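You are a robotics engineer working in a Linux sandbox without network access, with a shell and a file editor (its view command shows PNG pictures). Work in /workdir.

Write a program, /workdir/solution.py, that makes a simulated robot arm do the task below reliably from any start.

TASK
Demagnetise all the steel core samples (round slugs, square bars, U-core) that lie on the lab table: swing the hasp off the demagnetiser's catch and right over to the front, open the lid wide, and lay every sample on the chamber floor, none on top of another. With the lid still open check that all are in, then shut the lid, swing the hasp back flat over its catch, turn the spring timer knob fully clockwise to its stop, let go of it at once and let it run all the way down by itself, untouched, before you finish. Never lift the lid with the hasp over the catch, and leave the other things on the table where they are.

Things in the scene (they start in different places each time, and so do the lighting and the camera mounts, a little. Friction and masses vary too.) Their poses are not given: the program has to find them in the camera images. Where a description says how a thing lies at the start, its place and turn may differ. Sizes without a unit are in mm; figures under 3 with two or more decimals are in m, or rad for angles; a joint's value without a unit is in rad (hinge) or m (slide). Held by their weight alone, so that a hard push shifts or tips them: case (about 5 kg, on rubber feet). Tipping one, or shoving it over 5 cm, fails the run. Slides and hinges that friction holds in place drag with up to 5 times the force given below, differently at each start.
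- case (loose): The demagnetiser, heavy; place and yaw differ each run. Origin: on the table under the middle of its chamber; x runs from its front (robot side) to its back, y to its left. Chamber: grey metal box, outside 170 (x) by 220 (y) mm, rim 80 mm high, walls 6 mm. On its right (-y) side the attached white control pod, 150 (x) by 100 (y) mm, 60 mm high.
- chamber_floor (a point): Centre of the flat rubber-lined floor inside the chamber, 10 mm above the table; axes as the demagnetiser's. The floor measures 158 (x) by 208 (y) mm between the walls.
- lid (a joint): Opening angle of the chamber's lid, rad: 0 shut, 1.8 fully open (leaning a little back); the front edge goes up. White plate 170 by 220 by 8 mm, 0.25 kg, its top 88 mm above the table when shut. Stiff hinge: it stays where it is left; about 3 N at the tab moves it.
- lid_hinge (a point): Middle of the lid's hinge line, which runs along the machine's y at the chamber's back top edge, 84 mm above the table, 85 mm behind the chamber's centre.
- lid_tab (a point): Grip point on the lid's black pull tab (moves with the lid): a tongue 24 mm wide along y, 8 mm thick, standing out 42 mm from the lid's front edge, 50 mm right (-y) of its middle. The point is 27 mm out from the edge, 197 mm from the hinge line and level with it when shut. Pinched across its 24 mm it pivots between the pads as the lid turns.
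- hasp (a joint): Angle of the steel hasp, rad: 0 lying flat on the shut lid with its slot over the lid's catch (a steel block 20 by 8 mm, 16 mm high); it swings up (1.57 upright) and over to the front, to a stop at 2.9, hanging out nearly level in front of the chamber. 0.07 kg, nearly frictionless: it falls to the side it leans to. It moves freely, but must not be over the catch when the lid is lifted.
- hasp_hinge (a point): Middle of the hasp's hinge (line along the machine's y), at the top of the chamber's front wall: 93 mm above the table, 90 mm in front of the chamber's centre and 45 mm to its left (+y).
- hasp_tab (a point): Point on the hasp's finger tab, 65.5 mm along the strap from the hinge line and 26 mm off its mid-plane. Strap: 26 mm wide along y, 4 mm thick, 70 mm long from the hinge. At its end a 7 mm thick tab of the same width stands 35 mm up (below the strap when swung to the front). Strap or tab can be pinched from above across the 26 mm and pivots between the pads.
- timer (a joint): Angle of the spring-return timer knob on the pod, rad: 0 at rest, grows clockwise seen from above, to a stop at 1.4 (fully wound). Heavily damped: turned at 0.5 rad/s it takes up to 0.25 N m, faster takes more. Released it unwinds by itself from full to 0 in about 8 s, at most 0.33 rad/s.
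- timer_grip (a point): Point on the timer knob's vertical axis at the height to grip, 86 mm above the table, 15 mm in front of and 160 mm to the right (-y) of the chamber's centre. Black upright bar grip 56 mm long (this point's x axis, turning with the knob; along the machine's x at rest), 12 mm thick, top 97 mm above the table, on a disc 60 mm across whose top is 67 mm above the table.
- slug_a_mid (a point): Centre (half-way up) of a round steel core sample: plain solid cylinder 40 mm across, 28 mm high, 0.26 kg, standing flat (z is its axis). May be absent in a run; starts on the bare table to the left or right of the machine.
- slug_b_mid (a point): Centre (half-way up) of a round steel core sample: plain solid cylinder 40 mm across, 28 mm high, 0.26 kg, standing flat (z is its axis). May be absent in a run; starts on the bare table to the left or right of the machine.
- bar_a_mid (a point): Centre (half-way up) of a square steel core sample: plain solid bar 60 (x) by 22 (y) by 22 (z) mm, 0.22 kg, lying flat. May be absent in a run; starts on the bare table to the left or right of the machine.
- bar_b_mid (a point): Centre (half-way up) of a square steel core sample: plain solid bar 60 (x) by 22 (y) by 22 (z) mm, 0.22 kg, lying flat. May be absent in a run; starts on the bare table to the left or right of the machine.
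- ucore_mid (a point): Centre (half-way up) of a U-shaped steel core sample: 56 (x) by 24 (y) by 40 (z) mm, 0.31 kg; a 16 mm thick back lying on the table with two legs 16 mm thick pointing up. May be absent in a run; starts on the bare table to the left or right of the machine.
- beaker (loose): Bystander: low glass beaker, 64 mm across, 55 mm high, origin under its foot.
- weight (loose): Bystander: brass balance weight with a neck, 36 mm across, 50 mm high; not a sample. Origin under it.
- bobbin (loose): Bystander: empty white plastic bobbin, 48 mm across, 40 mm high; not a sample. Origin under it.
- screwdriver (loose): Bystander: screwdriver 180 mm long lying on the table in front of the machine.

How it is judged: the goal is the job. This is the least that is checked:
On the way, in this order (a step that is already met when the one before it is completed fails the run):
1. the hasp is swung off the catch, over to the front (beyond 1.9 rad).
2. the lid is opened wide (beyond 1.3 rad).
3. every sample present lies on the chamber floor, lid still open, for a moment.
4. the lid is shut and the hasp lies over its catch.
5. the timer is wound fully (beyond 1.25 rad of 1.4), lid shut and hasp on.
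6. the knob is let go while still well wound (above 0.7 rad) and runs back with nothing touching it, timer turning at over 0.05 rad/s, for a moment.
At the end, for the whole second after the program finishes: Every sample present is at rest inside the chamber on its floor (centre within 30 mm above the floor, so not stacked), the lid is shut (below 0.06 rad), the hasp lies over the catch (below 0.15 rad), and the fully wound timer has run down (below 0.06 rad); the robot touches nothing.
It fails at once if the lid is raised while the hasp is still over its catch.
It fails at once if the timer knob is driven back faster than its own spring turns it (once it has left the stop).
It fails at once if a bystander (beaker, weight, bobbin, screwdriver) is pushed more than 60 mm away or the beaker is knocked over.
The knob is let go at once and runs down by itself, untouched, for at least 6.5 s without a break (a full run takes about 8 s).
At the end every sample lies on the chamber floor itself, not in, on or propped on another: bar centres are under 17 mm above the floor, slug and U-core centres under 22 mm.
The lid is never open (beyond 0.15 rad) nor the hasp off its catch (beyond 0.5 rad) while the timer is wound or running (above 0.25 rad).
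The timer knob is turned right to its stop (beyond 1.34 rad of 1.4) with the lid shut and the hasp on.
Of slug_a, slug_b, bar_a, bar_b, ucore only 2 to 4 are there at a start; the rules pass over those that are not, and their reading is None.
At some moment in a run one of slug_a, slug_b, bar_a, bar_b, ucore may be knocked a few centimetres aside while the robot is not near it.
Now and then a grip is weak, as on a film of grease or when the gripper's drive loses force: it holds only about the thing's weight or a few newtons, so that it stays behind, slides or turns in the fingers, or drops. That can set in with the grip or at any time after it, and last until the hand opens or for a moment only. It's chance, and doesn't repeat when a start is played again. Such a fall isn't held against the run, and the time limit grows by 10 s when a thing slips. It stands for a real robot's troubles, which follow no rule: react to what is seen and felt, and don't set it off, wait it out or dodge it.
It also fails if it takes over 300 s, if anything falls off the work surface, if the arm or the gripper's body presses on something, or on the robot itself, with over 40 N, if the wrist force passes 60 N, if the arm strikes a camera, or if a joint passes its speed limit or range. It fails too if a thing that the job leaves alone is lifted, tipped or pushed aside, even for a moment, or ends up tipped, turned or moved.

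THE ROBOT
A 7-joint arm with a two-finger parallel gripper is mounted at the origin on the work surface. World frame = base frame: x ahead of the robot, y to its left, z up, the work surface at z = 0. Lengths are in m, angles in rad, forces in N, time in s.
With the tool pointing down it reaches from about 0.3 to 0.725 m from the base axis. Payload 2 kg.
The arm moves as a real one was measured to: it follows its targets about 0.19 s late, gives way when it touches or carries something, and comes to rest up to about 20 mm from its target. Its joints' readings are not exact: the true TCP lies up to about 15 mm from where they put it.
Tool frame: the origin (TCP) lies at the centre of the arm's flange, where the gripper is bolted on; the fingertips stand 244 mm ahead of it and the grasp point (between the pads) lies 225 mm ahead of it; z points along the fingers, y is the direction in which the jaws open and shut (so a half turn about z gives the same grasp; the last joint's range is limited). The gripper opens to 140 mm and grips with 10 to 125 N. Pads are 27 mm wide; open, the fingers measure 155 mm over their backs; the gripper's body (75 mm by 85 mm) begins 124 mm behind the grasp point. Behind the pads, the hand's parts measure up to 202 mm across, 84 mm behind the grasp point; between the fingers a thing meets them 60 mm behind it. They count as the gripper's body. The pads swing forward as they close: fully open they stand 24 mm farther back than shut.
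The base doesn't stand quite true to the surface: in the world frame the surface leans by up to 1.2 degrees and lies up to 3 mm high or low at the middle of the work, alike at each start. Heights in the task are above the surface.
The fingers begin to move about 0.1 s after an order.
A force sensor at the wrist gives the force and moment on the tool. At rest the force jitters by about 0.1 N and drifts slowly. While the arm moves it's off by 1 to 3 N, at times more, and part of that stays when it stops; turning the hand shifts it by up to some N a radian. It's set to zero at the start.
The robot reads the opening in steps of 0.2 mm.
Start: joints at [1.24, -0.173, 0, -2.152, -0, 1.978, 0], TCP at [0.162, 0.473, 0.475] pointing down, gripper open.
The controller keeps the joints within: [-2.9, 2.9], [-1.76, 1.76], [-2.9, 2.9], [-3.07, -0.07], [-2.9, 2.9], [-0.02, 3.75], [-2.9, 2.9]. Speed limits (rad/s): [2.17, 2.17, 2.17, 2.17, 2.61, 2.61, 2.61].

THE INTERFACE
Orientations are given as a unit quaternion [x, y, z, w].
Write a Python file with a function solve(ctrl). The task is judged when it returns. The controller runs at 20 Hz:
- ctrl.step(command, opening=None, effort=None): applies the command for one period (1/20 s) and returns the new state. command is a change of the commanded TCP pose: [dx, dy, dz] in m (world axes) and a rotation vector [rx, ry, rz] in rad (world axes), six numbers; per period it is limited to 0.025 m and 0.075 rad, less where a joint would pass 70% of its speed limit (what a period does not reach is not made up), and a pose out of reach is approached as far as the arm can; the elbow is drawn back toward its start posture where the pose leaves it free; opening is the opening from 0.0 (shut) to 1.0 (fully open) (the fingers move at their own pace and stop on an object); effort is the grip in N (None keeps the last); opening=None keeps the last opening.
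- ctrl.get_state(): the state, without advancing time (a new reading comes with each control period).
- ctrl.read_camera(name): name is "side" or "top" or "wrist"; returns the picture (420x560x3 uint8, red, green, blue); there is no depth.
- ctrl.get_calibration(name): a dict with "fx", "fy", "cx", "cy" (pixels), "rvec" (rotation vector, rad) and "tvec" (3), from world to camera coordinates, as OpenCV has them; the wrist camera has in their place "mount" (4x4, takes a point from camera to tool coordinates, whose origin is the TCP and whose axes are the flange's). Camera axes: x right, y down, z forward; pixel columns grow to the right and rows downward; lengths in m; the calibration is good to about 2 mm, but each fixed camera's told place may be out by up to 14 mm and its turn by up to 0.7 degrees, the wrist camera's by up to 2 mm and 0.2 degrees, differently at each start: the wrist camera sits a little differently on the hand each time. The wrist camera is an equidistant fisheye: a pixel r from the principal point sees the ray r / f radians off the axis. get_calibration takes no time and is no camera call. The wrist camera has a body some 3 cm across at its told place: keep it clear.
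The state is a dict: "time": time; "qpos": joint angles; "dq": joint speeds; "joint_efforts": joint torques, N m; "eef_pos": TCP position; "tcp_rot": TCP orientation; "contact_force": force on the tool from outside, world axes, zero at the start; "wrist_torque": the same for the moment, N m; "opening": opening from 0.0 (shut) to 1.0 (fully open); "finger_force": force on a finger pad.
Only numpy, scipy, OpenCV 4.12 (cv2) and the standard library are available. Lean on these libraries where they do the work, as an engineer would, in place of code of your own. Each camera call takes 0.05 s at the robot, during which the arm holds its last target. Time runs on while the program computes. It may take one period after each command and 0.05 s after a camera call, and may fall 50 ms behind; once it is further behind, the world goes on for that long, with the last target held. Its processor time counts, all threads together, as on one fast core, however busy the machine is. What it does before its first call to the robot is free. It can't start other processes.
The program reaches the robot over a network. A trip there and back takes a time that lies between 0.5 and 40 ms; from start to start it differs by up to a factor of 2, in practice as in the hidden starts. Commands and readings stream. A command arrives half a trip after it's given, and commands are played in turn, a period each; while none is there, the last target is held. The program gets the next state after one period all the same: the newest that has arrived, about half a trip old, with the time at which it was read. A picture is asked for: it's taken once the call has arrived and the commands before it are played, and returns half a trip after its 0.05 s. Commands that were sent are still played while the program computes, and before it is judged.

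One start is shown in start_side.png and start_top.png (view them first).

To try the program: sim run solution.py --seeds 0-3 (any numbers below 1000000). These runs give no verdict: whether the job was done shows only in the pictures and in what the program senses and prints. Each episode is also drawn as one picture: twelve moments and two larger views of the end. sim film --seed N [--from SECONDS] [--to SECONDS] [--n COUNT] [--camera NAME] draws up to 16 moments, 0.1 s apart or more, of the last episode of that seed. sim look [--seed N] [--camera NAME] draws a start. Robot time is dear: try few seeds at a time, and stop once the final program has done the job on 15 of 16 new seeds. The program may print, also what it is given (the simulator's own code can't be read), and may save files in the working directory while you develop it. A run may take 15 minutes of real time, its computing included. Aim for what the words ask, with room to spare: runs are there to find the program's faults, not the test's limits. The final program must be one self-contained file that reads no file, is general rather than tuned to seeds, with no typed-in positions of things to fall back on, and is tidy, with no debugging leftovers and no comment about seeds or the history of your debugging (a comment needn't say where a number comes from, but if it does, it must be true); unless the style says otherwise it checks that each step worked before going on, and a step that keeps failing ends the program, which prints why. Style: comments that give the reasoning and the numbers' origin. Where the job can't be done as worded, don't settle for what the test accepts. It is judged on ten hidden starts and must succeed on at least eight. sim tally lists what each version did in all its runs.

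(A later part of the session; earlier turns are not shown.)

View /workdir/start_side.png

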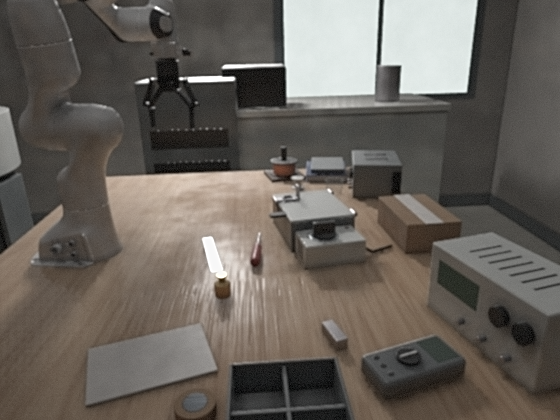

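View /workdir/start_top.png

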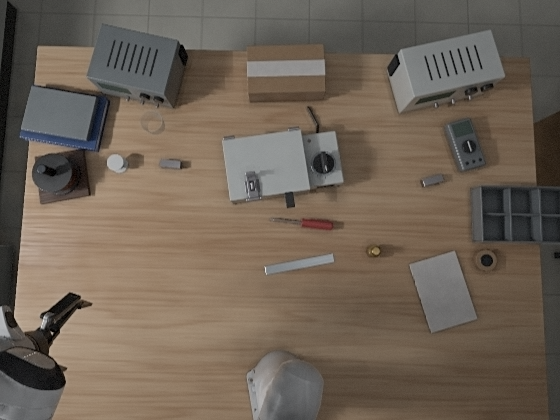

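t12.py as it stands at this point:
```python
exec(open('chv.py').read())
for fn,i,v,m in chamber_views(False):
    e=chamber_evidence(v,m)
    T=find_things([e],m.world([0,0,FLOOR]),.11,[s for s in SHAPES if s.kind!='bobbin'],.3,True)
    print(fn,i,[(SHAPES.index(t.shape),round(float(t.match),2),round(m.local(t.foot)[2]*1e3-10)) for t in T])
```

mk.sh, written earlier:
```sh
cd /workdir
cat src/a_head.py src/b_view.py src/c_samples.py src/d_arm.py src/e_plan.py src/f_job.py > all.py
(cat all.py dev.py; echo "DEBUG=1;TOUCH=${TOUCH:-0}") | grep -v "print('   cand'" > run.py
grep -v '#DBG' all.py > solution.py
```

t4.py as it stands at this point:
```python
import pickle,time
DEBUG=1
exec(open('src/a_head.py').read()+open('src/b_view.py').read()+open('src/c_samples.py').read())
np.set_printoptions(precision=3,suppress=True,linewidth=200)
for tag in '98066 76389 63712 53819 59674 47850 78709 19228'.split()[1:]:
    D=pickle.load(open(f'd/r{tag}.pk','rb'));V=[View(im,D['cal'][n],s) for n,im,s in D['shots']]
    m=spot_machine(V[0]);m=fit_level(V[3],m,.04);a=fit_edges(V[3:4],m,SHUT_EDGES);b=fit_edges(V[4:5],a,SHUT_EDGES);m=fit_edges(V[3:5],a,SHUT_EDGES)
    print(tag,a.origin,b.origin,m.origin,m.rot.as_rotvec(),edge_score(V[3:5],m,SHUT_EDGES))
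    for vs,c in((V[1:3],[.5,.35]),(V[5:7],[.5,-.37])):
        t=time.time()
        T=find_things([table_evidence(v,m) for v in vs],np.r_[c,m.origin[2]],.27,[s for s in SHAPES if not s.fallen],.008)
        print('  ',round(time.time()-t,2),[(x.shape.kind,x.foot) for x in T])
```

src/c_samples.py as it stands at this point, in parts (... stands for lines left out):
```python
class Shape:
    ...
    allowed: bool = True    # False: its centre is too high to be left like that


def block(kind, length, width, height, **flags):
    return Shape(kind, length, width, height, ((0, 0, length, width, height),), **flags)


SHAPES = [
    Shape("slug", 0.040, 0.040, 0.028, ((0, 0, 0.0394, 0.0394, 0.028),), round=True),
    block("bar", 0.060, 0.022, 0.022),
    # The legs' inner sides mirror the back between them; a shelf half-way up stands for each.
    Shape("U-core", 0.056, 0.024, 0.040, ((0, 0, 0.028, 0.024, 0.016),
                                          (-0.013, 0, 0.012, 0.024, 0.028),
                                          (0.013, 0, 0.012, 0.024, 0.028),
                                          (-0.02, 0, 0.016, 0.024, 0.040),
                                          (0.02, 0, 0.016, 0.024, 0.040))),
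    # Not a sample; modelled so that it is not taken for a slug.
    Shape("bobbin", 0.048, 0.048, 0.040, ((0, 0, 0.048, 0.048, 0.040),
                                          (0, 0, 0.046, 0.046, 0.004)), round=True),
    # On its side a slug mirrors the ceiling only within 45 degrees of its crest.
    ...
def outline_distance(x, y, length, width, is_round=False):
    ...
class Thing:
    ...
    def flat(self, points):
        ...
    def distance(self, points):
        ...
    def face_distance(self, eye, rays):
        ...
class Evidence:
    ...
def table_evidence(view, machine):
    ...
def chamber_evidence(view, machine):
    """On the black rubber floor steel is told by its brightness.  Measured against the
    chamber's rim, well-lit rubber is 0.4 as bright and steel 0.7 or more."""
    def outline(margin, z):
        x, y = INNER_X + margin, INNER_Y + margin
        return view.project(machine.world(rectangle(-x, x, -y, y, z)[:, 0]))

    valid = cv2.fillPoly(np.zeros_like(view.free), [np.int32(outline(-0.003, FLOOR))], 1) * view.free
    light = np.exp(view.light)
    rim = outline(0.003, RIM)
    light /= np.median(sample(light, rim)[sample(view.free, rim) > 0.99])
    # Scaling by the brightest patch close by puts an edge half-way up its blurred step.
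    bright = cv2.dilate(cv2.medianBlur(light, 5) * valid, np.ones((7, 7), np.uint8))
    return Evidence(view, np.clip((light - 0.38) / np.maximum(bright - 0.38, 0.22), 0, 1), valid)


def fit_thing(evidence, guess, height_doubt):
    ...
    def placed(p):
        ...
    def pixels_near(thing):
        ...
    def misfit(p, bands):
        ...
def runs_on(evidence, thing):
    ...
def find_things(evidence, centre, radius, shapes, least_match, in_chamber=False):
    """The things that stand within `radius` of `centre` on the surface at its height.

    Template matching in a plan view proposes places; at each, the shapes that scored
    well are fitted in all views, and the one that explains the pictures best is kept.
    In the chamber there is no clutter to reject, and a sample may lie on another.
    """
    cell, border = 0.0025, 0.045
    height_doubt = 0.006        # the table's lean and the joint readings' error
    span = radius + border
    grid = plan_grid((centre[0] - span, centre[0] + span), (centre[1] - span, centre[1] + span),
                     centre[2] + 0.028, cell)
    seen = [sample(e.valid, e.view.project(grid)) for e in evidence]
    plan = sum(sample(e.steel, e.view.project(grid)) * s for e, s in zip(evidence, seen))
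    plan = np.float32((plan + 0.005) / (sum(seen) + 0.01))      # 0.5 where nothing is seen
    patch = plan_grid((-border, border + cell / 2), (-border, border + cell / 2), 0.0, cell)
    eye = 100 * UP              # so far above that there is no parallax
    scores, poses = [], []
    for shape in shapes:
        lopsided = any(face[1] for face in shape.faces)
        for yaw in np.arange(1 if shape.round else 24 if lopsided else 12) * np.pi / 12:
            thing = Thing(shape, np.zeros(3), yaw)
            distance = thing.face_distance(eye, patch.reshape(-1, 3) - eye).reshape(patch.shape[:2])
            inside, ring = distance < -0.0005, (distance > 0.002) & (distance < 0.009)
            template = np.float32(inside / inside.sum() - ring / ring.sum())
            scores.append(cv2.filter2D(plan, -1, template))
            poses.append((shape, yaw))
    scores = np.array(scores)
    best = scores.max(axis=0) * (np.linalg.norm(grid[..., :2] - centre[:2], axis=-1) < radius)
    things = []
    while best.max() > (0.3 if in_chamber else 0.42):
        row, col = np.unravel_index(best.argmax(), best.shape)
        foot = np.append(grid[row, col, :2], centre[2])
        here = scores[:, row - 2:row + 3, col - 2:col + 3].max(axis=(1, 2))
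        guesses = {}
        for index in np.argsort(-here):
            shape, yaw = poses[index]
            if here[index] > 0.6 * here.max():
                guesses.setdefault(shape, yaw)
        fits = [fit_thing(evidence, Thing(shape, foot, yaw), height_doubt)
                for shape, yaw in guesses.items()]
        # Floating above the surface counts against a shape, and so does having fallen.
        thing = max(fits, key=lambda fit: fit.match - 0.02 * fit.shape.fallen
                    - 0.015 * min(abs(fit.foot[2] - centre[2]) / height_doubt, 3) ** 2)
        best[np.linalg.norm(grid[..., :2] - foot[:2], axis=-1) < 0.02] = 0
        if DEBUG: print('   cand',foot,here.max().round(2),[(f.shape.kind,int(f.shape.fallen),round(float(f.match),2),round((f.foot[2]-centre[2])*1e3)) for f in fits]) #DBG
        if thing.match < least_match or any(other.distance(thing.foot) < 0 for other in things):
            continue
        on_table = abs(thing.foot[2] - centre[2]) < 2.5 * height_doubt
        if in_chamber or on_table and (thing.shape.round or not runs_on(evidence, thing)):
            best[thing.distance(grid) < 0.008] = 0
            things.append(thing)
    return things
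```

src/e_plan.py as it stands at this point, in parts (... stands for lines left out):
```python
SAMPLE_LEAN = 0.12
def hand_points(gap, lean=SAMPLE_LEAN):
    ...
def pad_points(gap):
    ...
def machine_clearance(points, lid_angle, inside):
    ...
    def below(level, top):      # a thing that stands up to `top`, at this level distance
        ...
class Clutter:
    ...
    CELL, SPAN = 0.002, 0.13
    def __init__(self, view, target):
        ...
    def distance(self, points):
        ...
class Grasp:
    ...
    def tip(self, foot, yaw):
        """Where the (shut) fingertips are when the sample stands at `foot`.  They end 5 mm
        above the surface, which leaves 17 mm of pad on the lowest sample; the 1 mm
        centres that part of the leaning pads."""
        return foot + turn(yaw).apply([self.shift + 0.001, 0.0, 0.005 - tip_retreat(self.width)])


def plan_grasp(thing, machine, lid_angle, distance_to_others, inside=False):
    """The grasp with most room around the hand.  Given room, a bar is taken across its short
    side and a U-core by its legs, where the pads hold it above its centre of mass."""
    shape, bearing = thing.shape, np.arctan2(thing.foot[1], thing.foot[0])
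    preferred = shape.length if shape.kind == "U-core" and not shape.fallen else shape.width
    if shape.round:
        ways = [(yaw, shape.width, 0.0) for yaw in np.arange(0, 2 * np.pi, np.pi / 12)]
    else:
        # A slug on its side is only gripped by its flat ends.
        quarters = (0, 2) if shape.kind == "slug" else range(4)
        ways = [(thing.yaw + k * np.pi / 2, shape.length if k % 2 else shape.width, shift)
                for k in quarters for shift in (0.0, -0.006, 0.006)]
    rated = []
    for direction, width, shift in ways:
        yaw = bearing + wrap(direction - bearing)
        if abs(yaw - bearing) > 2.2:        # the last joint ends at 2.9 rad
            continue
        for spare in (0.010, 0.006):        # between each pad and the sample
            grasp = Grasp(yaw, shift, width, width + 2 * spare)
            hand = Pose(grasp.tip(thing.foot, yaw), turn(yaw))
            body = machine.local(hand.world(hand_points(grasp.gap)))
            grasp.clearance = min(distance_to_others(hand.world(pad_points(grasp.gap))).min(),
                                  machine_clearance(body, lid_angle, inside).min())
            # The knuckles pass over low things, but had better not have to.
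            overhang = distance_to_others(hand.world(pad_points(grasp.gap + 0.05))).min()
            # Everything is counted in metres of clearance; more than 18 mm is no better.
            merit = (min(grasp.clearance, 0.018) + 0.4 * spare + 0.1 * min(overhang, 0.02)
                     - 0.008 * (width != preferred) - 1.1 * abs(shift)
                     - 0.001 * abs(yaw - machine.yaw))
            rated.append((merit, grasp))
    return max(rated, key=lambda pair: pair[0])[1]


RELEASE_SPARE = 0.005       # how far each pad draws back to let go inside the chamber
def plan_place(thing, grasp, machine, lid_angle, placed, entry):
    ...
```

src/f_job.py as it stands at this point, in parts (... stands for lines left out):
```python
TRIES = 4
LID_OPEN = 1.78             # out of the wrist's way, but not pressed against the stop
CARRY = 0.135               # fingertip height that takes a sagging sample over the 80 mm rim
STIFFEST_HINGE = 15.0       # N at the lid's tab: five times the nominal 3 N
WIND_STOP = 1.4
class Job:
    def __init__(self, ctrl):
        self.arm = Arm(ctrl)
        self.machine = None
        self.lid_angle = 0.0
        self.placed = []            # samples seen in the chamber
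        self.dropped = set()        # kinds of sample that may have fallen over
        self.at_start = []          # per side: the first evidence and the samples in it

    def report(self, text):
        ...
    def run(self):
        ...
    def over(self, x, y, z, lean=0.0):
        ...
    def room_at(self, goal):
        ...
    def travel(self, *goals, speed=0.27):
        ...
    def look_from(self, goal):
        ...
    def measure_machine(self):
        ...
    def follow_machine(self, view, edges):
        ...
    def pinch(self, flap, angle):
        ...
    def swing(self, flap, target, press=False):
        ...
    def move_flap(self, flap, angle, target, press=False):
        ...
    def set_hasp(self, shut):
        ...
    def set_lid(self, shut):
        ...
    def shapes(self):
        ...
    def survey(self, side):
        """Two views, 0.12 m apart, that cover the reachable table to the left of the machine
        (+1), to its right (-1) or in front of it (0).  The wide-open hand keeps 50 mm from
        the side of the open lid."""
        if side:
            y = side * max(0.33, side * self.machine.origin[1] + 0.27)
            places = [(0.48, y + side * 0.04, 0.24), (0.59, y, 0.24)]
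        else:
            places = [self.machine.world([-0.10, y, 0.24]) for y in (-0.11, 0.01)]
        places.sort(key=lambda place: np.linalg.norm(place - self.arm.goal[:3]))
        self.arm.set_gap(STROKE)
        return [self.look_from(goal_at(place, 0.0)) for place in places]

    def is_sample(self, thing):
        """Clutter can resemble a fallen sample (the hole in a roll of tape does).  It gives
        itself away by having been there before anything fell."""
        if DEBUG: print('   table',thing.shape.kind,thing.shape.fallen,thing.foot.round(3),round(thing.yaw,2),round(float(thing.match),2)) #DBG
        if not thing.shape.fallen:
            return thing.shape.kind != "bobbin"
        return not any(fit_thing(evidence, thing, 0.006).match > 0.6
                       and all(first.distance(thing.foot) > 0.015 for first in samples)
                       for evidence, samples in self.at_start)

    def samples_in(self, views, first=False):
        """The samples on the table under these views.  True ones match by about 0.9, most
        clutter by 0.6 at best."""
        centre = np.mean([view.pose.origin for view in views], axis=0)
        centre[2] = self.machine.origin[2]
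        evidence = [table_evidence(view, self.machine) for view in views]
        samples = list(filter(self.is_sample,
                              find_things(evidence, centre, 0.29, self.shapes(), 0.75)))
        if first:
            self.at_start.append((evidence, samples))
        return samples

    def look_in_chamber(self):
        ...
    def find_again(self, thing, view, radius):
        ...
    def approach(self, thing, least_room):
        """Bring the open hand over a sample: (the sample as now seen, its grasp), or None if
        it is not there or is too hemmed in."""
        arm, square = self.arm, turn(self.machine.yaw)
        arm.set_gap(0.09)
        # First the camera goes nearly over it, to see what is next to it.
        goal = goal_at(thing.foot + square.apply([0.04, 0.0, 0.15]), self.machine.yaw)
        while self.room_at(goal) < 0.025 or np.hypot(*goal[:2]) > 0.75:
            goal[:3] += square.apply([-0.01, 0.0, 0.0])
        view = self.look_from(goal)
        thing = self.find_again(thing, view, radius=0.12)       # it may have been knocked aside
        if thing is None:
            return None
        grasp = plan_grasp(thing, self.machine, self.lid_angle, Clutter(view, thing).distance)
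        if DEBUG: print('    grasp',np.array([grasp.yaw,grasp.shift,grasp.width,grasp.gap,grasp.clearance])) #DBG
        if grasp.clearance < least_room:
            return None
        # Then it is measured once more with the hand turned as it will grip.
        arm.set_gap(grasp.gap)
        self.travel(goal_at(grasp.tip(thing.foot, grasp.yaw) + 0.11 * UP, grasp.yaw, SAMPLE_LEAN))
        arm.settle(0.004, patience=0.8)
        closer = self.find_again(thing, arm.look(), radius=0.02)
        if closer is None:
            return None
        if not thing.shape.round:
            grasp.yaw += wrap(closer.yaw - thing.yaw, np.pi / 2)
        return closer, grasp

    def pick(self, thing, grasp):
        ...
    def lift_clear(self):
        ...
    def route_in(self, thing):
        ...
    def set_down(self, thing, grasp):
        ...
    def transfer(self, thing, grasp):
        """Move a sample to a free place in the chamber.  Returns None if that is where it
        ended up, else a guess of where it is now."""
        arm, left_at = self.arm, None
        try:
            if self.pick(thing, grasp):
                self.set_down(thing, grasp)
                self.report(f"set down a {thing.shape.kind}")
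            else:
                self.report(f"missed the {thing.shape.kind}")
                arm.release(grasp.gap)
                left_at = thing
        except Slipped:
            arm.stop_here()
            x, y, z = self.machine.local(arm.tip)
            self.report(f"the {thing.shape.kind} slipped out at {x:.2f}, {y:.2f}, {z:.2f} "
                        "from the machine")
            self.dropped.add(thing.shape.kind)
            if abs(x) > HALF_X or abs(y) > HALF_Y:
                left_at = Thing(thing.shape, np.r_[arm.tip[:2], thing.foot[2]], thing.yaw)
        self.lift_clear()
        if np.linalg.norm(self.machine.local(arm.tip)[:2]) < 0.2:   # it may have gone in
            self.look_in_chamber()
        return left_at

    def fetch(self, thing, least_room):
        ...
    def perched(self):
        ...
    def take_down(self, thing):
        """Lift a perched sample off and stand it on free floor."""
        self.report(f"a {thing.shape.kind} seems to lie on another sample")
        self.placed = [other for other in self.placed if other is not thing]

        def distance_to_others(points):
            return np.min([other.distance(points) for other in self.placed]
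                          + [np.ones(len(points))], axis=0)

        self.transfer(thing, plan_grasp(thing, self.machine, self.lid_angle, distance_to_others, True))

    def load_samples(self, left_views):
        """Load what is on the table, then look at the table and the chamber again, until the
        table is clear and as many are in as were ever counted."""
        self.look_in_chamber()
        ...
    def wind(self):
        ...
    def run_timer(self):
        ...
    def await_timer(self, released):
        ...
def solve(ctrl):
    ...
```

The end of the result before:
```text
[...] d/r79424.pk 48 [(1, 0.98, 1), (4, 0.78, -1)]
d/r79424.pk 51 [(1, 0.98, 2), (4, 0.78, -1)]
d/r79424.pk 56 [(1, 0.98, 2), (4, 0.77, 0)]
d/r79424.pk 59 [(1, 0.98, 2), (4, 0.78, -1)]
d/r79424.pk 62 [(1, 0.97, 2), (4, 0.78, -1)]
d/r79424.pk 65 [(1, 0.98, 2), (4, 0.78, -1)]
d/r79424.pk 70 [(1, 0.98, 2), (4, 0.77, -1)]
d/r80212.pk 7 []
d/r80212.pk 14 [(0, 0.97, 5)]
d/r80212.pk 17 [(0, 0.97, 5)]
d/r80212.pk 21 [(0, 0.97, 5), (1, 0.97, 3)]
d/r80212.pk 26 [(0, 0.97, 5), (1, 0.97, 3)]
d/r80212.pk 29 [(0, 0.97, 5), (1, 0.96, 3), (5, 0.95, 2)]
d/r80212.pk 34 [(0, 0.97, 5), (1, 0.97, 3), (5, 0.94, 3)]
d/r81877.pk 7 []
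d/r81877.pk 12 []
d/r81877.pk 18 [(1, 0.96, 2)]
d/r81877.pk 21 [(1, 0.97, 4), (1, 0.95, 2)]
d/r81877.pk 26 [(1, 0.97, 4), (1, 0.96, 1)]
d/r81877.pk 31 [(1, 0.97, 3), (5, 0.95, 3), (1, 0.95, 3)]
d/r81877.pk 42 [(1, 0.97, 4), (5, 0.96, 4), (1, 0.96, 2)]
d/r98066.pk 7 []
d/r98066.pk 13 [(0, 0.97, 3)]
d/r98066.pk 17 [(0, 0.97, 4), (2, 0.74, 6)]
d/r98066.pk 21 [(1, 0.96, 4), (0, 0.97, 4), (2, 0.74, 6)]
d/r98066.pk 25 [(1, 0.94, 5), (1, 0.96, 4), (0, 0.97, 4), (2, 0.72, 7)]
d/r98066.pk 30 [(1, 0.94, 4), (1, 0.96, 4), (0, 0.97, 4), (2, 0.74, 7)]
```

```bash
cd /workdir; python3 - <<'E'
def sub(s,a,b):
    assert a in s,a
    return s.replace(a,b)
s=open('src/c_samples.py').read()
s=sub(s,'''    # Scaling by the brightest patch close by puts an edge half-way up its blurred step.
    bright = cv2.dilate(cv2.medianBlur(light, 5) * valid, np.ones((7, 7), np.uint8))
    return Evidence(view, np.clip((light - 0.38) / np.maximum(bright - 0.38, 0.22), 0, 1), valid)
''','''    smooth = cv2.medianBlur(light, 5) * valid
    # A sheen on the rubber is wider than any sample (a slug is 37 px), so opening finds it.
    rubber = np.maximum(0.38, cv2.morphologyEx(smooth, cv2.MORPH_OPEN, np.ones((41, 41), np.uint8)))
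    # Scaling by the brightest patch close by puts an edge half-way up its blurred step.
    bright = cv2.dilate(smooth, np.ones((7, 7), np.uint8))
    return Evidence(view, np.clip((light - rubber) / np.maximum(bright - rubber, 0.22), 0, 1), valid)
''')
open('src/c_samples.py','w').write(s)
s=open('src/e_plan.py').read()
s=sub(s,"distance_to_others, inside=False):","distance_to_others, failed_yaws=(), inside=False):")
s=sub(s,'''above its centre of mass."""''','''above its centre of mass.
    A direction in which the fingers have already run into something comes last."""''')
s=sub(s,"0.1 * min(overhang, 0.02)","0.25 * min(overhang, 0.02)")
s=sub(s,'''                     - 0.001 * abs(yaw - machine.yaw))''','''                     - 0.001 * abs(yaw - machine.yaw)
                     - 0.02 * sum(abs(wrap(yaw - failed, np.pi)) < 0.5 for failed in failed_yaws))''')
open('src/e_plan.py','w').write(s)
s=open('src/f_job.py').read()
s=sub(s,"        self.at_start = []","        self.misses = []            # (place, yaw) of grasps that did not get round a sample\n        self.at_start = []")
s=sub(s,'''        grasp = plan_grasp(thing, self.machine, self.lid_angle, Clutter(view, thing).distance)
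''','''        failed_yaws = [yaw for place, yaw in self.misses if thing.distance(place) < 0]
        grasp = plan_grasp(thing, self.machine, self.lid_angle, Clutter(view, thing).distance,
                           failed_yaws)
''')
s=sub(s,'''                arm.release(grasp.gap)
''','''                self.misses.append((thing.foot, grasp.yaw))
                arm.release(grasp.gap)
''')
s=sub(s,"        self.transfer(thing, plan_grasp(thing, self.machine, self.lid_angle, distance_to_others, True))","        grasp = plan_grasp(thing, self.machine, self.lid_angle, distance_to_others, inside=True)\n        self.transfer(thing, grasp)")
s=sub(s,"places = [(0.48, y + side * 0.04, 0.24), (0.59, y, 0.24)]","places = [(0.50, y + side * 0.04, 0.24), (0.62, y, 0.24)]")
s=sub(s,"[-0.10, y, 0.24]","[-0.08, y, 0.24]")
s=sub(s,"goal_at(place, 0.0)) for place in places]","goal_at(place, 0.0, SAMPLE_LEAN)) for place in places]")
s=sub(s,"centre, 0.29, self.shapes()","centre, 0.32, self.shapes()")
s=sub(s,'''        centre[2] = self.machine.origin[2]
''','''        centre += [0.03, 0.0, self.machine.origin[2] - centre[2]]   # the camera looks outward
''')
open('src/f_job.py','w').write(s)
E
bash mk.sh; python3 t12.py | grep "63712\|47850"; sim run run.py --seeds 100-105 > o.txt; grep -v "^       *[-0-9]\.[0-9]* [-0-9]\.\|   knob [-0]" o.txt | sed 's/np.float64//g;s/array//g'
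```

```text
d/r47850.pk 7 []
d/r47850.pk 12 [(0, 0.97, 5)]
d/r47850.pk 15 [(1, 0.97, 3), (0, 0.97, 5)]
d/r47850.pk 18 [(1, 0.97, 3), (1, 0.97, 3), (0, 0.96, 5)]
d/r47850.pk 21 [(1, 0.97, 2), (0, 0.96, 5), (1, 0.89, 2), (2, 0.82, 4)]
d/r47850.pk 26 [(1, 0.97, 3), (0, 0.97, 5), (1, 0.9, 2), (2, 0.8, 4)]
d/r63712.pk 7 []
d/r63712.pk 13 [(0, 0.94, 5)]
d/r63712.pk 17 [(0, 0.94, 5), (2, 0.8, 6)]
d/r63712.pk 22 [(2, 0.79, 7), (0, 0.94, 4)]
seed 100: ran (190.34 s, 8.71 s of it while the program computed)
  peaks (forces smoothed over 0.04 s; joint_speed as a share of its limit): {'wrist_N': 15.21, 'joint_speed': 0.53}
  printed:
      8.0 s  machine at [ 0.567 -0.002  0.006], yaw -0.19
       hasp 0.11575436823576399 0.5309259729477965 ((2.625), (0.6168696209064966))
     18.4 s  hasp is off, at the front
       lid True 1.71
     30.5 s  lid is at 1.71 rad
       chamber []
       table bar False [ 0.471 -0.414  0.007] 0.49 0.9
       table U-core False [ 0.409 -0.323  0.   ] 2.92 0.89
       table slug False [ 0.325 -0.59   0.003] 0.01 0.75
       table slug False [0.602 0.332 0.011] 0.07 0.96
       table bobbin False [0.648 0.424 0.014] 11.99 0.95
       table bar False [ 0.472 -0.415  0.008] 0.49 0.98
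       table bar False [ 0.408 -0.321  0.007] 2.88 0.71
        grasp [0.4916 0.     0.022  0.042  0.0525]
       table bar False [ 0.471 -0.416  0.008] 0.49 0.98
       place [0.036 0.044 0.01 ] 0.0 0.0122
       down [-0.004 -0.688  2.649]
     53.4 s  set down a bar
       chamber [('bar', False, ([0.039, 0.038, 0.013]), 0.98)]
       table U-core False [ 0.41  -0.323  0.004] 2.9 0.98
        grasp [1.3265 0.     0.056  0.076  0.0494]
       table U-core False [ 0.409 -0.323  0.005] 2.9 0.93
       place [ 0.04  -0.028  0.01 ] 0.0 0.0117
       down [-0.0622 -0.5373 -1.485 ]
     73.9 s  set down a U-core
       chamber [('bar', False, ([0.039, 0.038, 0.013]), 0.98), ('U-core', False, ([ 0.039, -0.033,  0.015]), 0.84)]
       table slug False [ 0.326 -0.591 -0.009] -2.23 0.8
        grasp [-0.2618  0.      0.04    0.06    0.0217]
       table slug False [ 0.329 -0.592 -0.01 ] -2.45 0.82
     85.8 s  missed the slug
       table slug False [ 0.326 -0.592 -0.009] -0.02 0.8
        grasp [0.2618 0.     0.04   0.06   0.0264]
       table slug False [ 0.328 -0.591 -0.011] -5.6 0.81
     94.7 s  missed the slug
       table slug False [ 0.326 -0.592 -0.009] 0.02 0.8
        grasp [1.0472 0.     0.04   0.052  0.0149]
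       table slug False [ 0.326 -0.589 -0.011] -2.46 0.82
       touched in pick 17.94699058145436
    102.4 s  missed the slug
       table slug False [0.601 0.332 0.013] 0.0 0.99
       table bobbin False [0.647 0.422 0.016] 2.78 0.98
        grasp [0.2618 0.     0.04   0.06   0.033 ]
       table slug False [0.6   0.333 0.015] -2.88 0.98
       place [-0.044 -0.036  0.01 ] 0.0 0.0115
       down [0.2506 0.2894 1.8037]
    121.6 s  set down a slug
       chamber [('slug', False, ([-0.044, -0.04 ,  0.015]), 0.96), ('bar', False, ([0.04 , 0.038, 0.013]), 0.98), ('U-core', False, ([ 0.039, -0.033,  0.015]), 0.85)]
       table bobbin False [0.649 0.423 0.015] 2.47 0.95
       chamber [('slug', False, ([-0.044, -0.04 ,  0.015]), 0.96), ('bar', False, ([0.039, 0.038, 0.012]), 0.98), ('U-core', False, ([ 0.039, -0.033,  0.015]), 0.84)]
       table bobbin False [0.649 0.423 0.014] 1.82 0.94
       chamber [('slug', False, ([-0.044, -0.04 ,  0.015]), 0.96), ('bar', False, ([0.039, 0.038, 0.013]), 0.98), ('U-core', False, ([ 0.039, -0.033,  0.015]), 0.82)]
       table bobbin False [0.649 0.423 0.014] -22.29 0.94
       chamber [('slug', False, ([-0.044, -0.04 ,  0.015]), 0.96), ('bar', False, ([0.039, 0.038, 0.013]), 0.98), ('U-core', False, ([ 0.039, -0.033,  0.015]), 0.82)]
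       table bobbin False [0.649 0.423 0.014] 3.34 0.94
       chamber [('slug', False, ([-0.044, -0.04 ,  0.015]), 0.96), ('bar', False, ([0.039, 0.038, 0.013]), 0.98), ('U-core', False, ([ 0.039, -0.033,  0.015]), 0.82)]
    188.2 s  stopped: of 4 samples 3 are seen in the chamber and 0 on the table
    REC 59487
seed 101: ran (180.12 s, 4.51 s of it while the program computed)
  peaks (forces smoothed over 0.04 s; joint_speed as a share of its limit): {'wrist_N': 17.85, 'joint_speed': 0.6}
  printed:
      8.0 s  machine at [ 0.588 -0.026  0.007], yaw 0.01
       hasp 0.08443154640568112 0.6034933293907387 ((2.6399999999999997), (0.6975211726809011))
     17.9 s  hasp is off, at the front
       lid True 1.71
     29.9 s  lid is at 1.71 rad
       chamber []
       table bar False [ 0.547 -0.333  0.001] 2.95 0.95
       table slug False [0.451 0.339 0.008] -1.01 0.98
       table bar False [0.688 0.229 0.012] 1.13 0.94
       table U-core False [0.429 0.519 0.009] 3.25 0.88
       table bobbin False [0.589 0.454 0.013] 2.91 0.95
       table bar False [ 0.547 -0.332  0.005] 2.96 0.98
        grasp [-0.1849  0.      0.022   0.042   0.0389]
       table bar False [ 0.548 -0.331  0.007] 2.96 0.98
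       touched in pick 1.7531492153452597
       place [0.036 0.044 0.01 ] 0.0 0.0122
       down [ 0.0255 -0.2827  1.1016]
     52.5 s  set down a bar
       chamber [('bar', False, ([0.033, 0.039, 0.012]), 0.98)]
       table slug False [0.412 0.322 0.012] 0.01 0.99
        grasp [-0.      0.      0.04    0.06    0.1946]
       table slug False [0.409 0.324 0.014] 0.01 0.98
       place [ 0.044 -0.036  0.01 ] 0.0 0.0115
       down [-0.0489  0.4311 -1.0888]
     70.4 s  set down a slug
       chamber [('slug', False, ([ 0.04 , -0.039,  0.016]), 0.96), ('bar', False, ([0.033, 0.039, 0.012]), 0.98)]
       table bar False [0.688 0.228 0.013] 1.14 0.98
        grasp [1.1357 0.     0.022  0.042  0.027 ]
       table bar False [0.687 0.226 0.016] 1.14 0.98
       place [-0.036 -0.044  0.01 ] 0.0 0.0122
     83.6 s  the bar slipped out at 0.10, 0.25, 0.03 from the machine
       table bar False [0.677 0.231 0.014] 0.87 0.98
        grasp [0.8671 0.     0.022  0.042  0.0466]
       table bar False [0.676 0.231 0.015] 0.87 0.98
       place [-0.036 -0.044  0.01 ] 0.0 0.0122
       down [0.3383 0.4138 2.8635]
     99.5 s  set down a bar
       chamber [('slug', False, ([ 0.04 , -0.039,  0.016]), 0.96), ('bar', False, ([-0.034, -0.047,  0.014]), 0.96), ('bar', False, ([0.033, 0.039, 0.012]), 0.98)]
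       table U-core False [0.427 0.519 0.012] 0.1 0.97
        grasp [1.6724 0.     0.056  0.076  0.0371]
       table U-core False [0.426 0.518 0.016] 0.11 0.92
       place [-0.044  0.028  0.01 ] 0.0 0.0117
       down [-0.0481  0.5805  0.2521]
    119.2 s  set down a U-core
       chamber [('slug', False, ([ 0.041, -0.039,  0.016]), 0.96), ('bar', False, ([-0.034, -0.047,  0.014]), 0.96), ('bar', False, ([0.033, 0.039, 0.013]), 0.97), ('U-core', False, ([-0.043,  0.024,  0.016]), 0.83)]
       table bobbin False [0.59  0.454 0.013] -0.0 0.95
       chamber [('slug', False, ([ 0.04 , -0.039,  0.016]), 0.96), ('bar', False, ([-0.034, -0.047,  0.014]), 0.95), ('bar', False, ([0.033, 0.039, 0.012]), 0.98), ('U-core', False, ([-0.043,  0.024,  0.017]), 0.84)]
    135.0 s  the table is clear and all 4 samples are in
         -0.03 -0.02 5.0 [2.1 0.3 0.1] [ -9.   1. -12.] 20.5
         pressed -0.04708980018028475 11.926998272744806
       lid True 0.045
    148.9 s  lid is at 0.00 rad
       hasp 0.6994610388302108 0.18731128359303892 ((0.015), (0.6496180562139715))
    159.4 s  hasp is over its catch
       knob True 1.0200000000000011 1.4083000000000254
    178.7 s  timer was wound to its stop and has run down
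    REC 77675
seed 102: ran (132.53 s, 3.55 s of it while the program computed)
  peaks (forces smoothed over 0.04 s; joint_speed as a share of its limit): {'wrist_N': 16.97, 'joint_speed': 0.56}
  printed:
      8.2 s  machine at [ 0.602 -0.046  0.005], yaw -0.09
       hasp 0.11199868767006883 0.59214297544609 ((2.58), (0.6820974257385847))
     18.0 s  hasp is off, at the front
       lid True 1.71
     30.4 s  lid is at 1.71 rad
       chamber []
       table bar False [ 0.531 -0.459  0.003] 1.66 0.95
       table U-core False [0.489 0.246 0.005] 0.52 0.95
       table bobbin False [0.651 0.471 0.012] -16.96 0.93
       table bar False [ 0.531 -0.458  0.007] 1.66 0.99
        grasp [-1.4777  0.      0.022   0.042   0.055 ]
       table bar False [ 0.534 -0.454  0.009] 1.67 0.98
       place [0.036 0.044 0.01 ] 0.0 0.0122
       down [ 0.046  -0.6372  1.2541]
     53.9 s  set down a bar
       chamber [('bar', False, ([0.033, 0.038, 0.013]), 0.98)]
       table U-core False [0.521 0.273 0.009] 0.53 0.97
        grasp [-1.0378  0.      0.056   0.076   0.1711]
       table U-core False [0.521 0.277 0.009] 0.53 0.94
       place [ 0.04  -0.028  0.01 ] 0.0 0.0117
       down [0.0328 0.2856 0.9757]
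     71.3 s  set down a U-core
       chamber [('bar', False, ([0.033, 0.038, 0.013]), 0.98), ('U-core', False, ([ 0.037, -0.032,  0.014]), 0.85)]
       table bobbin False [0.651 0.471 0.013] 27.58 0.92
       chamber [('bar', False, ([0.033, 0.038, 0.013]), 0.98), ('U-core', False, ([ 0.037, -0.032,  0.015]), 0.82)]
     87.0 s  the table is clear and all 2 samples are in
         -0.03 -0.02 3.6 [1.3 0.5 0.1] [-11.   4. -10.] 20.3
         pressed -0.0385814237096852 10.758979431631627
       lid True 0.045
    100.8 s  lid is at 0.00 rad
       hasp 0.7111020875208586 0.1345889637771162 ((0.03), (0.6707795522745373))
    112.0 s  hasp is over its catch
       knob True 1.1800000000000013 1.4084000000000003
    131.2 s  timer was wound to its stop and has run down
    REC 28392
seed 103: ran (180.84 s, 5.0 s of it while the program computed)
  peaks (forces smoothed over 0.04 s; joint_speed as a share of its limit): {'wrist_N': 15.87, 'joint_speed': 0.59}
  printed:
      7.9 s  machine at [0.601 0.078 0.007], yaw 0.11
       hasp 0.0785553848859176 0.6155397729966247 ((2.625), (0.6776220080921951))
     17.8 s  hasp is off, at the front
       lid True 1.71
     30.2 s  lid is at 1.71 rad
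       chamber []
       table U-core False [ 0.586 -0.376  0.005] 1.42 0.88
       table bar False [0.363 0.32  0.008] 2.75 0.95
       table slug False [0.415 0.445 0.005] 2.17 0.97
       table bar False [0.621 0.356 0.011] 1.48 0.93
       table bobbin False [0.629 0.453 0.013] 24.33 0.95
       table U-core False [ 0.586 -0.374  0.008] 1.42 0.95
        grasp [-0.1497  0.      0.056   0.076   0.0889]
       table U-core False [ 0.588 -0.373  0.007] 1.43 0.9
       place [0.048 0.028 0.01 ] 0.0 0.011
     44.9 s  the U-core slipped out at -0.06, -0.45, 0.04 from the machine
       table U-core False [ 0.589 -0.349  0.008] 1.3 0.95
        grasp [-0.2733  0.      0.056   0.076   0.1394]
       table U-core False [ 0.59  -0.348  0.008] 1.3 0.92
       place [0.048 0.028 0.01 ] 0.0 0.011
       down [-0.2333 -0.1099  0.1014]
     62.0 s  set down a U-core
       chamber [('U-core', False, ([0.047, 0.025, 0.016]), 0.72)]
       table bar False [0.373 0.278 0.007] 2.74 0.98
        grasp [-0.4003  0.      0.022   0.042   0.1105]
       table bar False [0.373 0.28  0.007] 2.74 0.98
       place [ 0.036 -0.044  0.01 ] 0.0 0.0122
       down [-0.032  -0.7049 -0.9854]
     80.0 s  set down a bar
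       chamber [('U-core', True, ([ 0.03 , -0.046,  0.01 ]), 0.89), ('U-core', False, ([0.047, 0.025, 0.015]), 0.69)]
       table slug False [0.414 0.444 0.007] 0.0 0.98
        grasp [0.    0.    0.04  0.06  0.207]
       table slug False [0.413 0.446 0.008] 1.35 0.98
       touched in pick 1.6949160162259593
       place [-0.044 -0.036  0.01 ] 0.0 0.0115
       down [0.0928 0.1513 0.5998]
     99.1 s  set down a slug
       chamber [('slug', False, ([-0.049, -0.038,  0.014]), 0.96), ('U-core', True, ([ 0.031, -0.046,  0.01 ]), 0.88), ('U-core', False, ([0.047, 0.024, 0.016]), 0.7)]
       table bobbin False [0.628 0.451 0.012] -0.01 0.97
       table bar False [0.62  0.355 0.012] 1.48 0.97
        grasp [1.4811 0.     0.022  0.042  0.0307]
       table bar False [0.619 0.353 0.014] 1.48 0.97
       place [-0.036  0.044  0.01 ] 0.0 0.0122
       down [0.2415 0.4102 2.9532]
    118.8 s  set down a bar
       chamber [('bar', False, ([-0.034,  0.04 ,  0.013]), 0.95), ('slug', False, ([-0.049, -0.038,  0.014]), 0.96), ('bar', False, ([ 0.033, -0.048,  0.013]), 0.89), ('U-core', False, ([0.047, 0.025, 0.017]), 0.73)]
       table bobbin False [0.63  0.453 0.013] -8.99 0.93
       chamber [('bar', False, ([-0.034,  0.04 ,  0.013]), 0.95), ('slug', False, ([-0.049, -0.038,  0.014]), 0.96), ('bar', False, ([ 0.033, -0.048,  0.013]), 0.87), ('U-core', False, ([0.047, 0.025, 0.016]), 0.72)]
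    134.9 s  the table is clear and all 4 samples are in
         -0.03 -0.02 3.8 [1.4 0.7 0.1] [-16.  -1.  -9.] 20.3
         pressed -0.04407653728853089 10.181108597827974
       lid True 0.075
    149.1 s  lid is at 0.00 rad
       hasp 0.6166510350495866 0.12332790337719964 ((0.09), (0.5558891296386719))
    160.4 s  hasp is over its catch
         0.027 -0.000 -0.00 9.1 [-2.5 -1.   3.5]
       knob True 1.0600000000000012 1.408299999999997
    179.4 s  timer was wound to its stop and has run down
    REC 73617
seed 104: ran (161.58 s, 3.23 s of it while the program computed)
  peaks (forces smoothed over 0.04 s; joint_speed as a share of its limit): {'wrist_N': 17.07, 'joint_speed': 0.52}
  printed:
      7.9 s  machine at [ 0.559 -0.     0.006], yaw -0.15
       hasp 0.10363570463310168 0.5513663060456804 ((2.61), (0.6327417614390549))
     18.3 s  hasp is off, at the front
       lid True 1.6949999999999998
     30.4 s  lid is at 1.69 rad
       chamber []
       table slug False [ 0.512 -0.419  0.005] 0.57 0.94
       table bar False [ 0.465 -0.321  0.007] 0.63 0.93
       table U-core False [0.553 0.289 0.009] 0.03 0.95
       table bobbin False [0.666 0.469 0.014] 2.73 0.91
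       table slug False [ 0.513 -0.418  0.008] 2.65 0.99
        grasp [-0.2618  0.      0.04    0.06    0.0524]
       table slug False [ 0.513 -0.417  0.009] -0.02 0.98
       place [0.044 0.036 0.01 ] 0.0 0.0115
       down [-0.0394 -0.5621 -0.5474]
     53.9 s  set down a slug
       chamber [('slug', False, ([0.044, 0.03 , 0.015]), 0.97)]
       table bar False [ 0.465 -0.321  0.008] 0.63 0.98
        grasp [0.6339 0.     0.022  0.042  0.0574]
       table bar False [ 0.465 -0.321  0.008] 0.63 0.98
       place [ 0.036 -0.044  0.01 ] 0.0 0.0122
     64.5 s  the bar slipped out at -0.04, -0.33, 0.03 from the machine
       table bar False [ 0.466 -0.321  0.007] 0.6 0.98
        grasp [0.6024 0.     0.022  0.042  0.0572]
       table bar False [ 0.465 -0.321  0.008] 0.6 0.98
       place [ 0.036 -0.044  0.01 ] 0.0 0.0122
       down [ 0.0387 -0.3129  1.2696]
     81.0 s  set down a bar
       chamber [('slug', False, ([0.044, 0.03 , 0.015]), 0.97), ('bar', False, ([ 0.038, -0.048,  0.013]), 0.96)]
       table U-core False [0.553 0.288 0.01 ] 0.03 0.98
        grasp [-1.541   0.      0.056   0.076   0.1467]
       table U-core False [0.553 0.29  0.012] 0.03 0.93
       place [-0.044 -0.028  0.01 ] 0.0 0.0117
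       down [ 0.083   0.2127 -0.1291]
     99.3 s  set down a U-core
       chamber [('slug', False, ([0.044, 0.03 , 0.015]), 0.97), ('bar', False, ([ 0.038, -0.048,  0.013]), 0.95), ('U-core', False, ([-0.046, -0.032,  0.018]), 0.85)]
       table bobbin False [0.667 0.469 0.014] -8.82 0.9
       chamber [('slug', False, ([0.044, 0.03 , 0.015]), 0.97), ('bar', False, ([ 0.038, -0.048,  0.013]), 0.96), ('U-core', False, ([-0.046, -0.032,  0.018]), 0.85)]
    115.0 s  the table is clear and all 3 samples are in
         -0.03 -0.02 6.2 [ 1.6 -0.3  0.1] [-18.   4. -13.] 20.3
         pressed -0.037010486562185085 13.051589831299673
       lid True 0.075
    129.1 s  lid is at 0.00 rad
       hasp 0.5778869702978041 0.15826571566387287 ((0.03), (0.5022576711710217))
    140.4 s  hasp is over its catch
       knob True 1.0400000000000011 1.408299999999997
    160.2 s  timer was wound to its stop and has run down
    REC 99375
seed 105: ran (150.57 s, 3.87 s of it while the program computed)
  peaks (forces smoothed over 0.04 s; joint_speed as a share of its limit): {'wrist_N': 16.93, 'joint_speed': 0.5}
  printed:
      7.8 s  machine at [0.543 0.007 0.006], yaw -0.01
       hasp 0.1427899055110598 0.6008398185655909 ((2.61), (0.6800234896465412))
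     17.6 s  hasp is off, at the front
       lid True 1.71
     29.8 s  lid is at 1.71 rad
       chamber []
       table slug False [ 0.419 -0.453  0.004] 0.01 0.93
       table bar False [ 0.42  -0.296  0.002] 1.69 0.95
       table slug False [0.452 0.298 0.007] -0.0 0.97
       table bobbin False [0.644 0.474 0.013] -8.76 0.94
       table slug False [ 0.42  -0.453  0.007] -1.03 0.99
        grasp [-0.      0.      0.04    0.06    0.0476]
       table slug False [ 0.419 -0.452  0.008] 0.04 0.99
       place [0.048 0.036 0.01 ] 0.0 0.011
       down [-0.211  -0.5252 -0.1772]
     52.6 s  set down a slug
       chamber [('slug', False, ([0.049, 0.032, 0.014]), 0.97)]
       table bar False [ 0.421 -0.296  0.006] 1.68 0.98
        grasp [-1.457   0.      0.022   0.042   0.0673]
       table bar False [ 0.425 -0.294  0.008] 1.69 0.98
       place [ 0.036 -0.044  0.01 ] 0.0 0.0122
       down [-0.0851 -0.1925 -1.6151]
     72.4 s  set down a bar
       chamber [('bar', False, ([ 0.033, -0.046,  0.014]), 0.96), ('slug', False, ([0.049, 0.032, 0.014]), 0.97)]
       table slug False [0.452 0.297 0.01 ] 0.54 0.98
        grasp [-0.      0.      0.04    0.06    0.1158]
       table slug False [0.45  0.3   0.011] 0.46 0.98
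       place [-0.044 -0.036  0.01 ] 0.0 0.0115
       down [ 0.0052  0.4999 -0.5025]
     89.2 s  set down a slug
       chamber [('slug', False, ([-0.047, -0.038,  0.016]), 0.98), ('bar', False, ([ 0.033, -0.046,  0.015]), 0.96), ('slug', False, ([0.049, 0.032, 0.014]), 0.97)]
       table bobbin False [0.645 0.473 0.012] 0.09 0.92
       chamber [('slug', False, ([-0.047, -0.038,  0.015]), 0.97), ('bar', False, ([ 0.033, -0.046,  0.015]), 0.95), ('slug', False, ([0.049, 0.032, 0.013]), 0.97)]
    106.2 s  the table is clear and all 3 samples are in
         -0.03 -0.02 4.9 [1.9 0.1 0.1] [-14.   3. -13.] 20.5
         pressed -0.04253644873706397 12.17475369309704
       lid True 0.06
    120.1 s  lid is at 0.00 rad
       hasp 0.6888338107507206 0.09733760241165902 ((0.09), (0.6277523596309921))
    130.4 s  hasp is over its catch
       knob True 1.1800000000000013 1.4166999999999916
    149.2 s  timer was wound to its stop and has run down
    REC 73519
seed 100 drawn, picture: /workdir/pics/film_29_100.png
seed 101 drawn, picture: /workdir/pics/film_29_101.png
seed 102 drawn, picture: /workdir/pics/film_29_102.png
seed 103 drawn, picture: /workdir/pics/film_29_103.png
seed 104 drawn, picture: /workdir/pics/film_29_104.png
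seed 105 drawn, picture: /workdir/pics/film_29_105.png
6 run
```

```bash
cd /workdir; cat > t13.py <<'E'
import pickle,glob,sys
from multiprocessing import Pool
DEBUG=0
exec(open('all.py').read())
np.set_printoptions(precision=3,suppress=True,linewidth=200)
def load(fn):
    D=pickle.load(open(fn,'rb'));S=D['shots']
    V=lambda i:View(S[i][1],D['cal'][S[i][0]],S[i][2])
    m=spot_machine(V(0));m=fit_level(V(3),m,.04);a=fit_edges([V(3)],m,SHUT_EDGES);m=fit_edges([V(3),V(4)],a,SHUT_EDGES)
    return S,V,m
if __name__=='__main__':
  for fn in ('d/r59487.pk','d/r73519.pk','d/r80212.pk'):
    S,V,m=load(fn);E=[table_evidence(V(i),m) for i in (8,9)]
    for d in(.028,.031,.034,.037,.04):
      print(fn,d,[(round(t.match,2),round(t.foot[2]*1e3)) for e in (E,E[:1],E[1:]) for t in [fit_thing(e,Thing(block('o',d,d,.02,round=True),np.array([.325,-.59,.004]),0),.006)]])
  S,V,m=load('d/r59487.pk');cv2.imwrite('m.png',np.hstack([S[i][1][...,::-1] for i in (8,9,17)]))
E
python3 t13.py
```

View /workdir/m.png

```text
d/r59487.pk 0.028 [(np.float64(0.89), 5), (0.0, 4), (np.float64(0.89), 5)]
d/r59487.pk 0.031 [(np.float64(0.97), 5), (0.0, 4), (np.float64(0.97), 5)]
d/r59487.pk 0.034 [(np.float64(0.94), 3), (0.0, 4), (np.float64(0.94), 3)]
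d/r59487.pk 0.037 [(np.float64(0.86), 1), (0.0, 4), (np.float64(0.86), 1)]
d/r59487.pk 0.04 [(np.float64(0.75), 1), (0.0, 4), (np.float64(0.75), 1)]
d/r73519.pk 0.028 [(np.float64(0.92), 6), (0.0, 4), (np.float64(0.92), 6)]
d/r73519.pk 0.031 [(np.float64(0.98), 4), (0.0, 4), (np.float64(0.98), 4)]
d/r73519.pk 0.034 [(np.float64(0.91), 1), (0.0, 4), (np.float64(0.91), 1)]
d/r73519.pk 0.037 [(np.float64(0.79), -1), (0.0, 4), (np.float64(0.79), -1)]
d/r73519.pk 0.04 [(np.float64(0.67), -1), (0.0, 4), (np.float64(0.67), -1)]
d/r80212.pk 0.028 [(np.float64(0.88), 7), (np.float64(0.95), 5), (np.float64(0.89), 6)]
d/r80212.pk 0.031 [(np.float64(0.93), 7), (np.float64(0.96), 3), (np.float64(0.97), 5)]
d/r80212.pk 0.034 [(np.float64(0.88), 5), (np.float64(0.87), 2), (np.float64(0.93), 2)]
d/r80212.pk 0.037 [(np.float64(0.79), 1), (np.float64(0.76), 1), (np.float64(0.84), 1)]
d/r80212.pk 0.04 [(np.float64(0.7), 0), (np.float64(0.68), 1), (np.float64(0.74), 0)]
```

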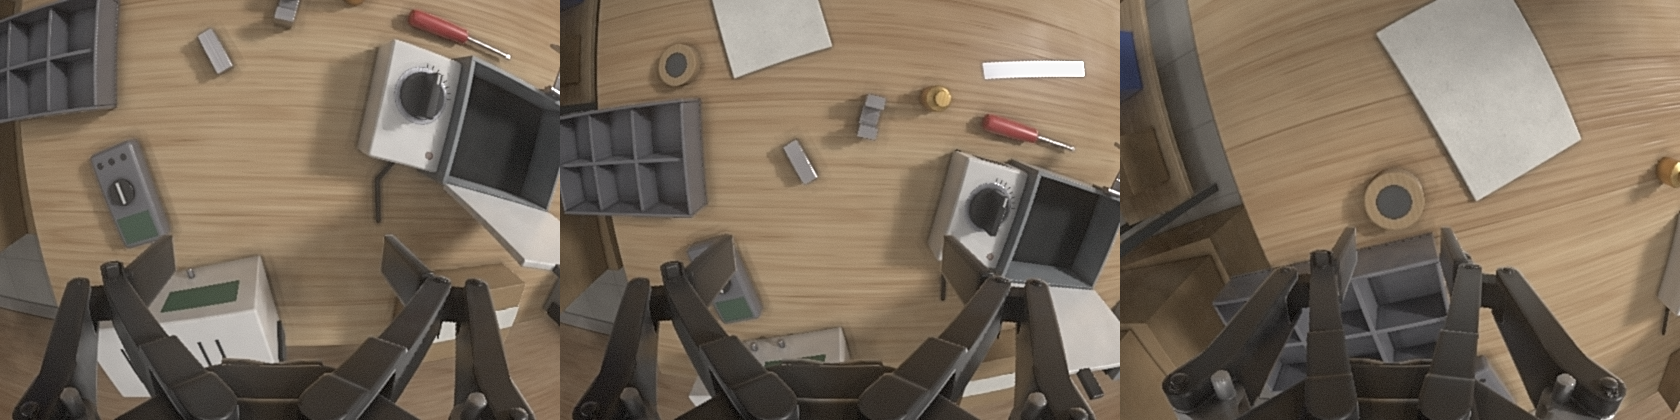

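```bash
cd /workdir; python3 - <<'E'
def sub(s,a,b):
    assert a in s,a
    return s.replace(a,b)
s=open('src/c_samples.py').read()
s=sub(s,'''    # Not a sample; modelled so that it is not taken for a slug.
    Shape("bobbin", 0.048, 0.048, 0.040, ((0, 0, 0.048, 0.048, 0.040),
                                          (0, 0, 0.046, 0.046, 0.004)), round=True),
''','''    # Discs larger and smaller than a slug, modelled so that they are not taken for one: the
    # bobbin, and the grey hub of a roll of tape (its size fitted in the wrist pictures).
    Shape(NO_SAMPLE, 0.048, 0.048, 0.040, ((0, 0, 0.048, 0.048, 0.040),
                                           (0, 0, 0.046, 0.046, 0.004)), round=True),
    block(NO_SAMPLE, 0.031, 0.031, 0.020, round=True),
''')
s=sub(s,"SHAPES = [","NO_SAMPLE = \"no sample\"\nSHAPES = [")
s=sub(s,"fit.match - 0.02 * fit.shape.fallen\n","fit.match - 0.02 * fit.shape.fallen\n                    - 0.06 * (not fit.shape.allowed)\n")
s=sub(s,"and so does having fallen.","and so does an unlikely way to lie.")
open('src/c_samples.py','w').write(s)
s=open('src/f_job.py').read()
s=s.replace('"bobbin"','NO_SAMPLE').replace("(0.50, y + side * 0.04","(0.48, y + side * 0.04").replace("Two views, 0.12 m apart, that","Two views that")
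s=sub(s,"(the hole in a roll of tape does).  It gives\n        itself away by having been there before anything fell.","(a corner of the multimeter does).  It gives\n        itself away by having been there before anything fell.")
open('src/f_job.py','w').write(s)
E
bash mk.sh; cat > t14.py <<'E'
exec(open('t13.py').read().split("if __name__")[0])
def job(fn):
    if len(pickle.load(open(fn,'rb'))['shots'])<15: return ''
    S,V,m=load(fn);o=fn
    P=np.array([s['eef_pos']+Rotation.from_quat(s['tcp_rot']).apply([0,0,TIP]) for n,im,s in S])
    I=[i for i in range(1,len(S)-1) if abs(P[i,2]-.24)<.015 and abs(P[i+1,2]-.24)<.015 and np.linalg.norm(P[i]-P[i+1])<.2 and abs(P[i,1])>.25][:(4 if '79424' in fn else 2)]
    for i in I:
        vs=[V(i),V(i+1)];c=np.mean([v.pose.origin for v in vs],0);c[2]=m.origin[2];c[0]+=.03
        E=[table_evidence(v,m) for v in vs]
        T=find_things(E,c,.32,[s for s in SHAPES if not s.fallen or '79424' in fn],.5)
        o+=' |'+' '.join('%d:%.2f'%(SHAPES.index(t.shape),t.match)+(str(t.foot[:2].round(2)) if t.match<.85 else '') for t in T)
    return o
if __name__=='__main__':
    for o in Pool(4).map(job,sorted(glob.glob('d/r*.pk'))):
        if o: print(o)
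E
OMP_NUM_THREADS=1 OPENBLAS_NUM_THREADS=1 python3 t14.py
```

```text
d/r19228.pk |0:0.97 1:0.95 3:0.96 |4:0.89
d/r28392.pk |2:0.95 3:0.93 |4:0.97 1:0.95 3:0.52[ 0.61 -0.55]
d/r47850.pk |1:0.98 1:0.98 2:0.92 3:0.94 |0:0.95 4:0.86
d/r53819.pk |0:0.96 1:0.95 3:0.96 3:0.61[0.67 0.56] |2:0.94 0:0.94 4:0.94
d/r59487.pk |0:0.96 3:0.95 |1:0.90 2:0.89 4:0.97
d/r63712.pk |2:0.91 3:0.94 |0:0.94 4:0.87
d/r66157.pk |1:0.96 0:0.97 2:0.95 3:0.96 3:0.59[0.66 0.56] |0:0.92 4:0.92
d/r73519.pk |0:0.97 3:0.94 |0:0.93 4:0.98 1:0.95 3:0.51[ 0.61 -0.55]
d/r73617.pk |1:0.95 0:0.97 1:0.93 3:0.95 |2:0.88 4:0.92
d/r77675.pk |0:0.98 1:0.94 2:0.88 3:0.95 |4:0.97 1:0.95 3:0.50[ 0.61 -0.55]
d/r78709.pk |1:0.94 1:0.95 3:0.94 3:0.66[0.67 0.56] |0:0.93 0:0.92 4:0.92
d/r79424.pk |0:0.95 1:0.95 3:0.96 3:0.69[0.66 0.55] |4:0.92 |5:0.90 3:0.95 3:0.64[0.67 0.56] |4:0.91
d/r80212.pk |1:0.96 3:0.97 |0:0.96 2:0.92 4:0.94
d/r81877.pk |1:0.94 1:0.95 3:0.95 |2:0.91 4:0.93
d/r98066.pk |1:0.96 1:0.97 3:0.97 |0:0.94 2:0.92 4:0.92
d/r99375.pk |2:0.95 3:0.91 |4:0.98 0:0.94 1:0.93
```

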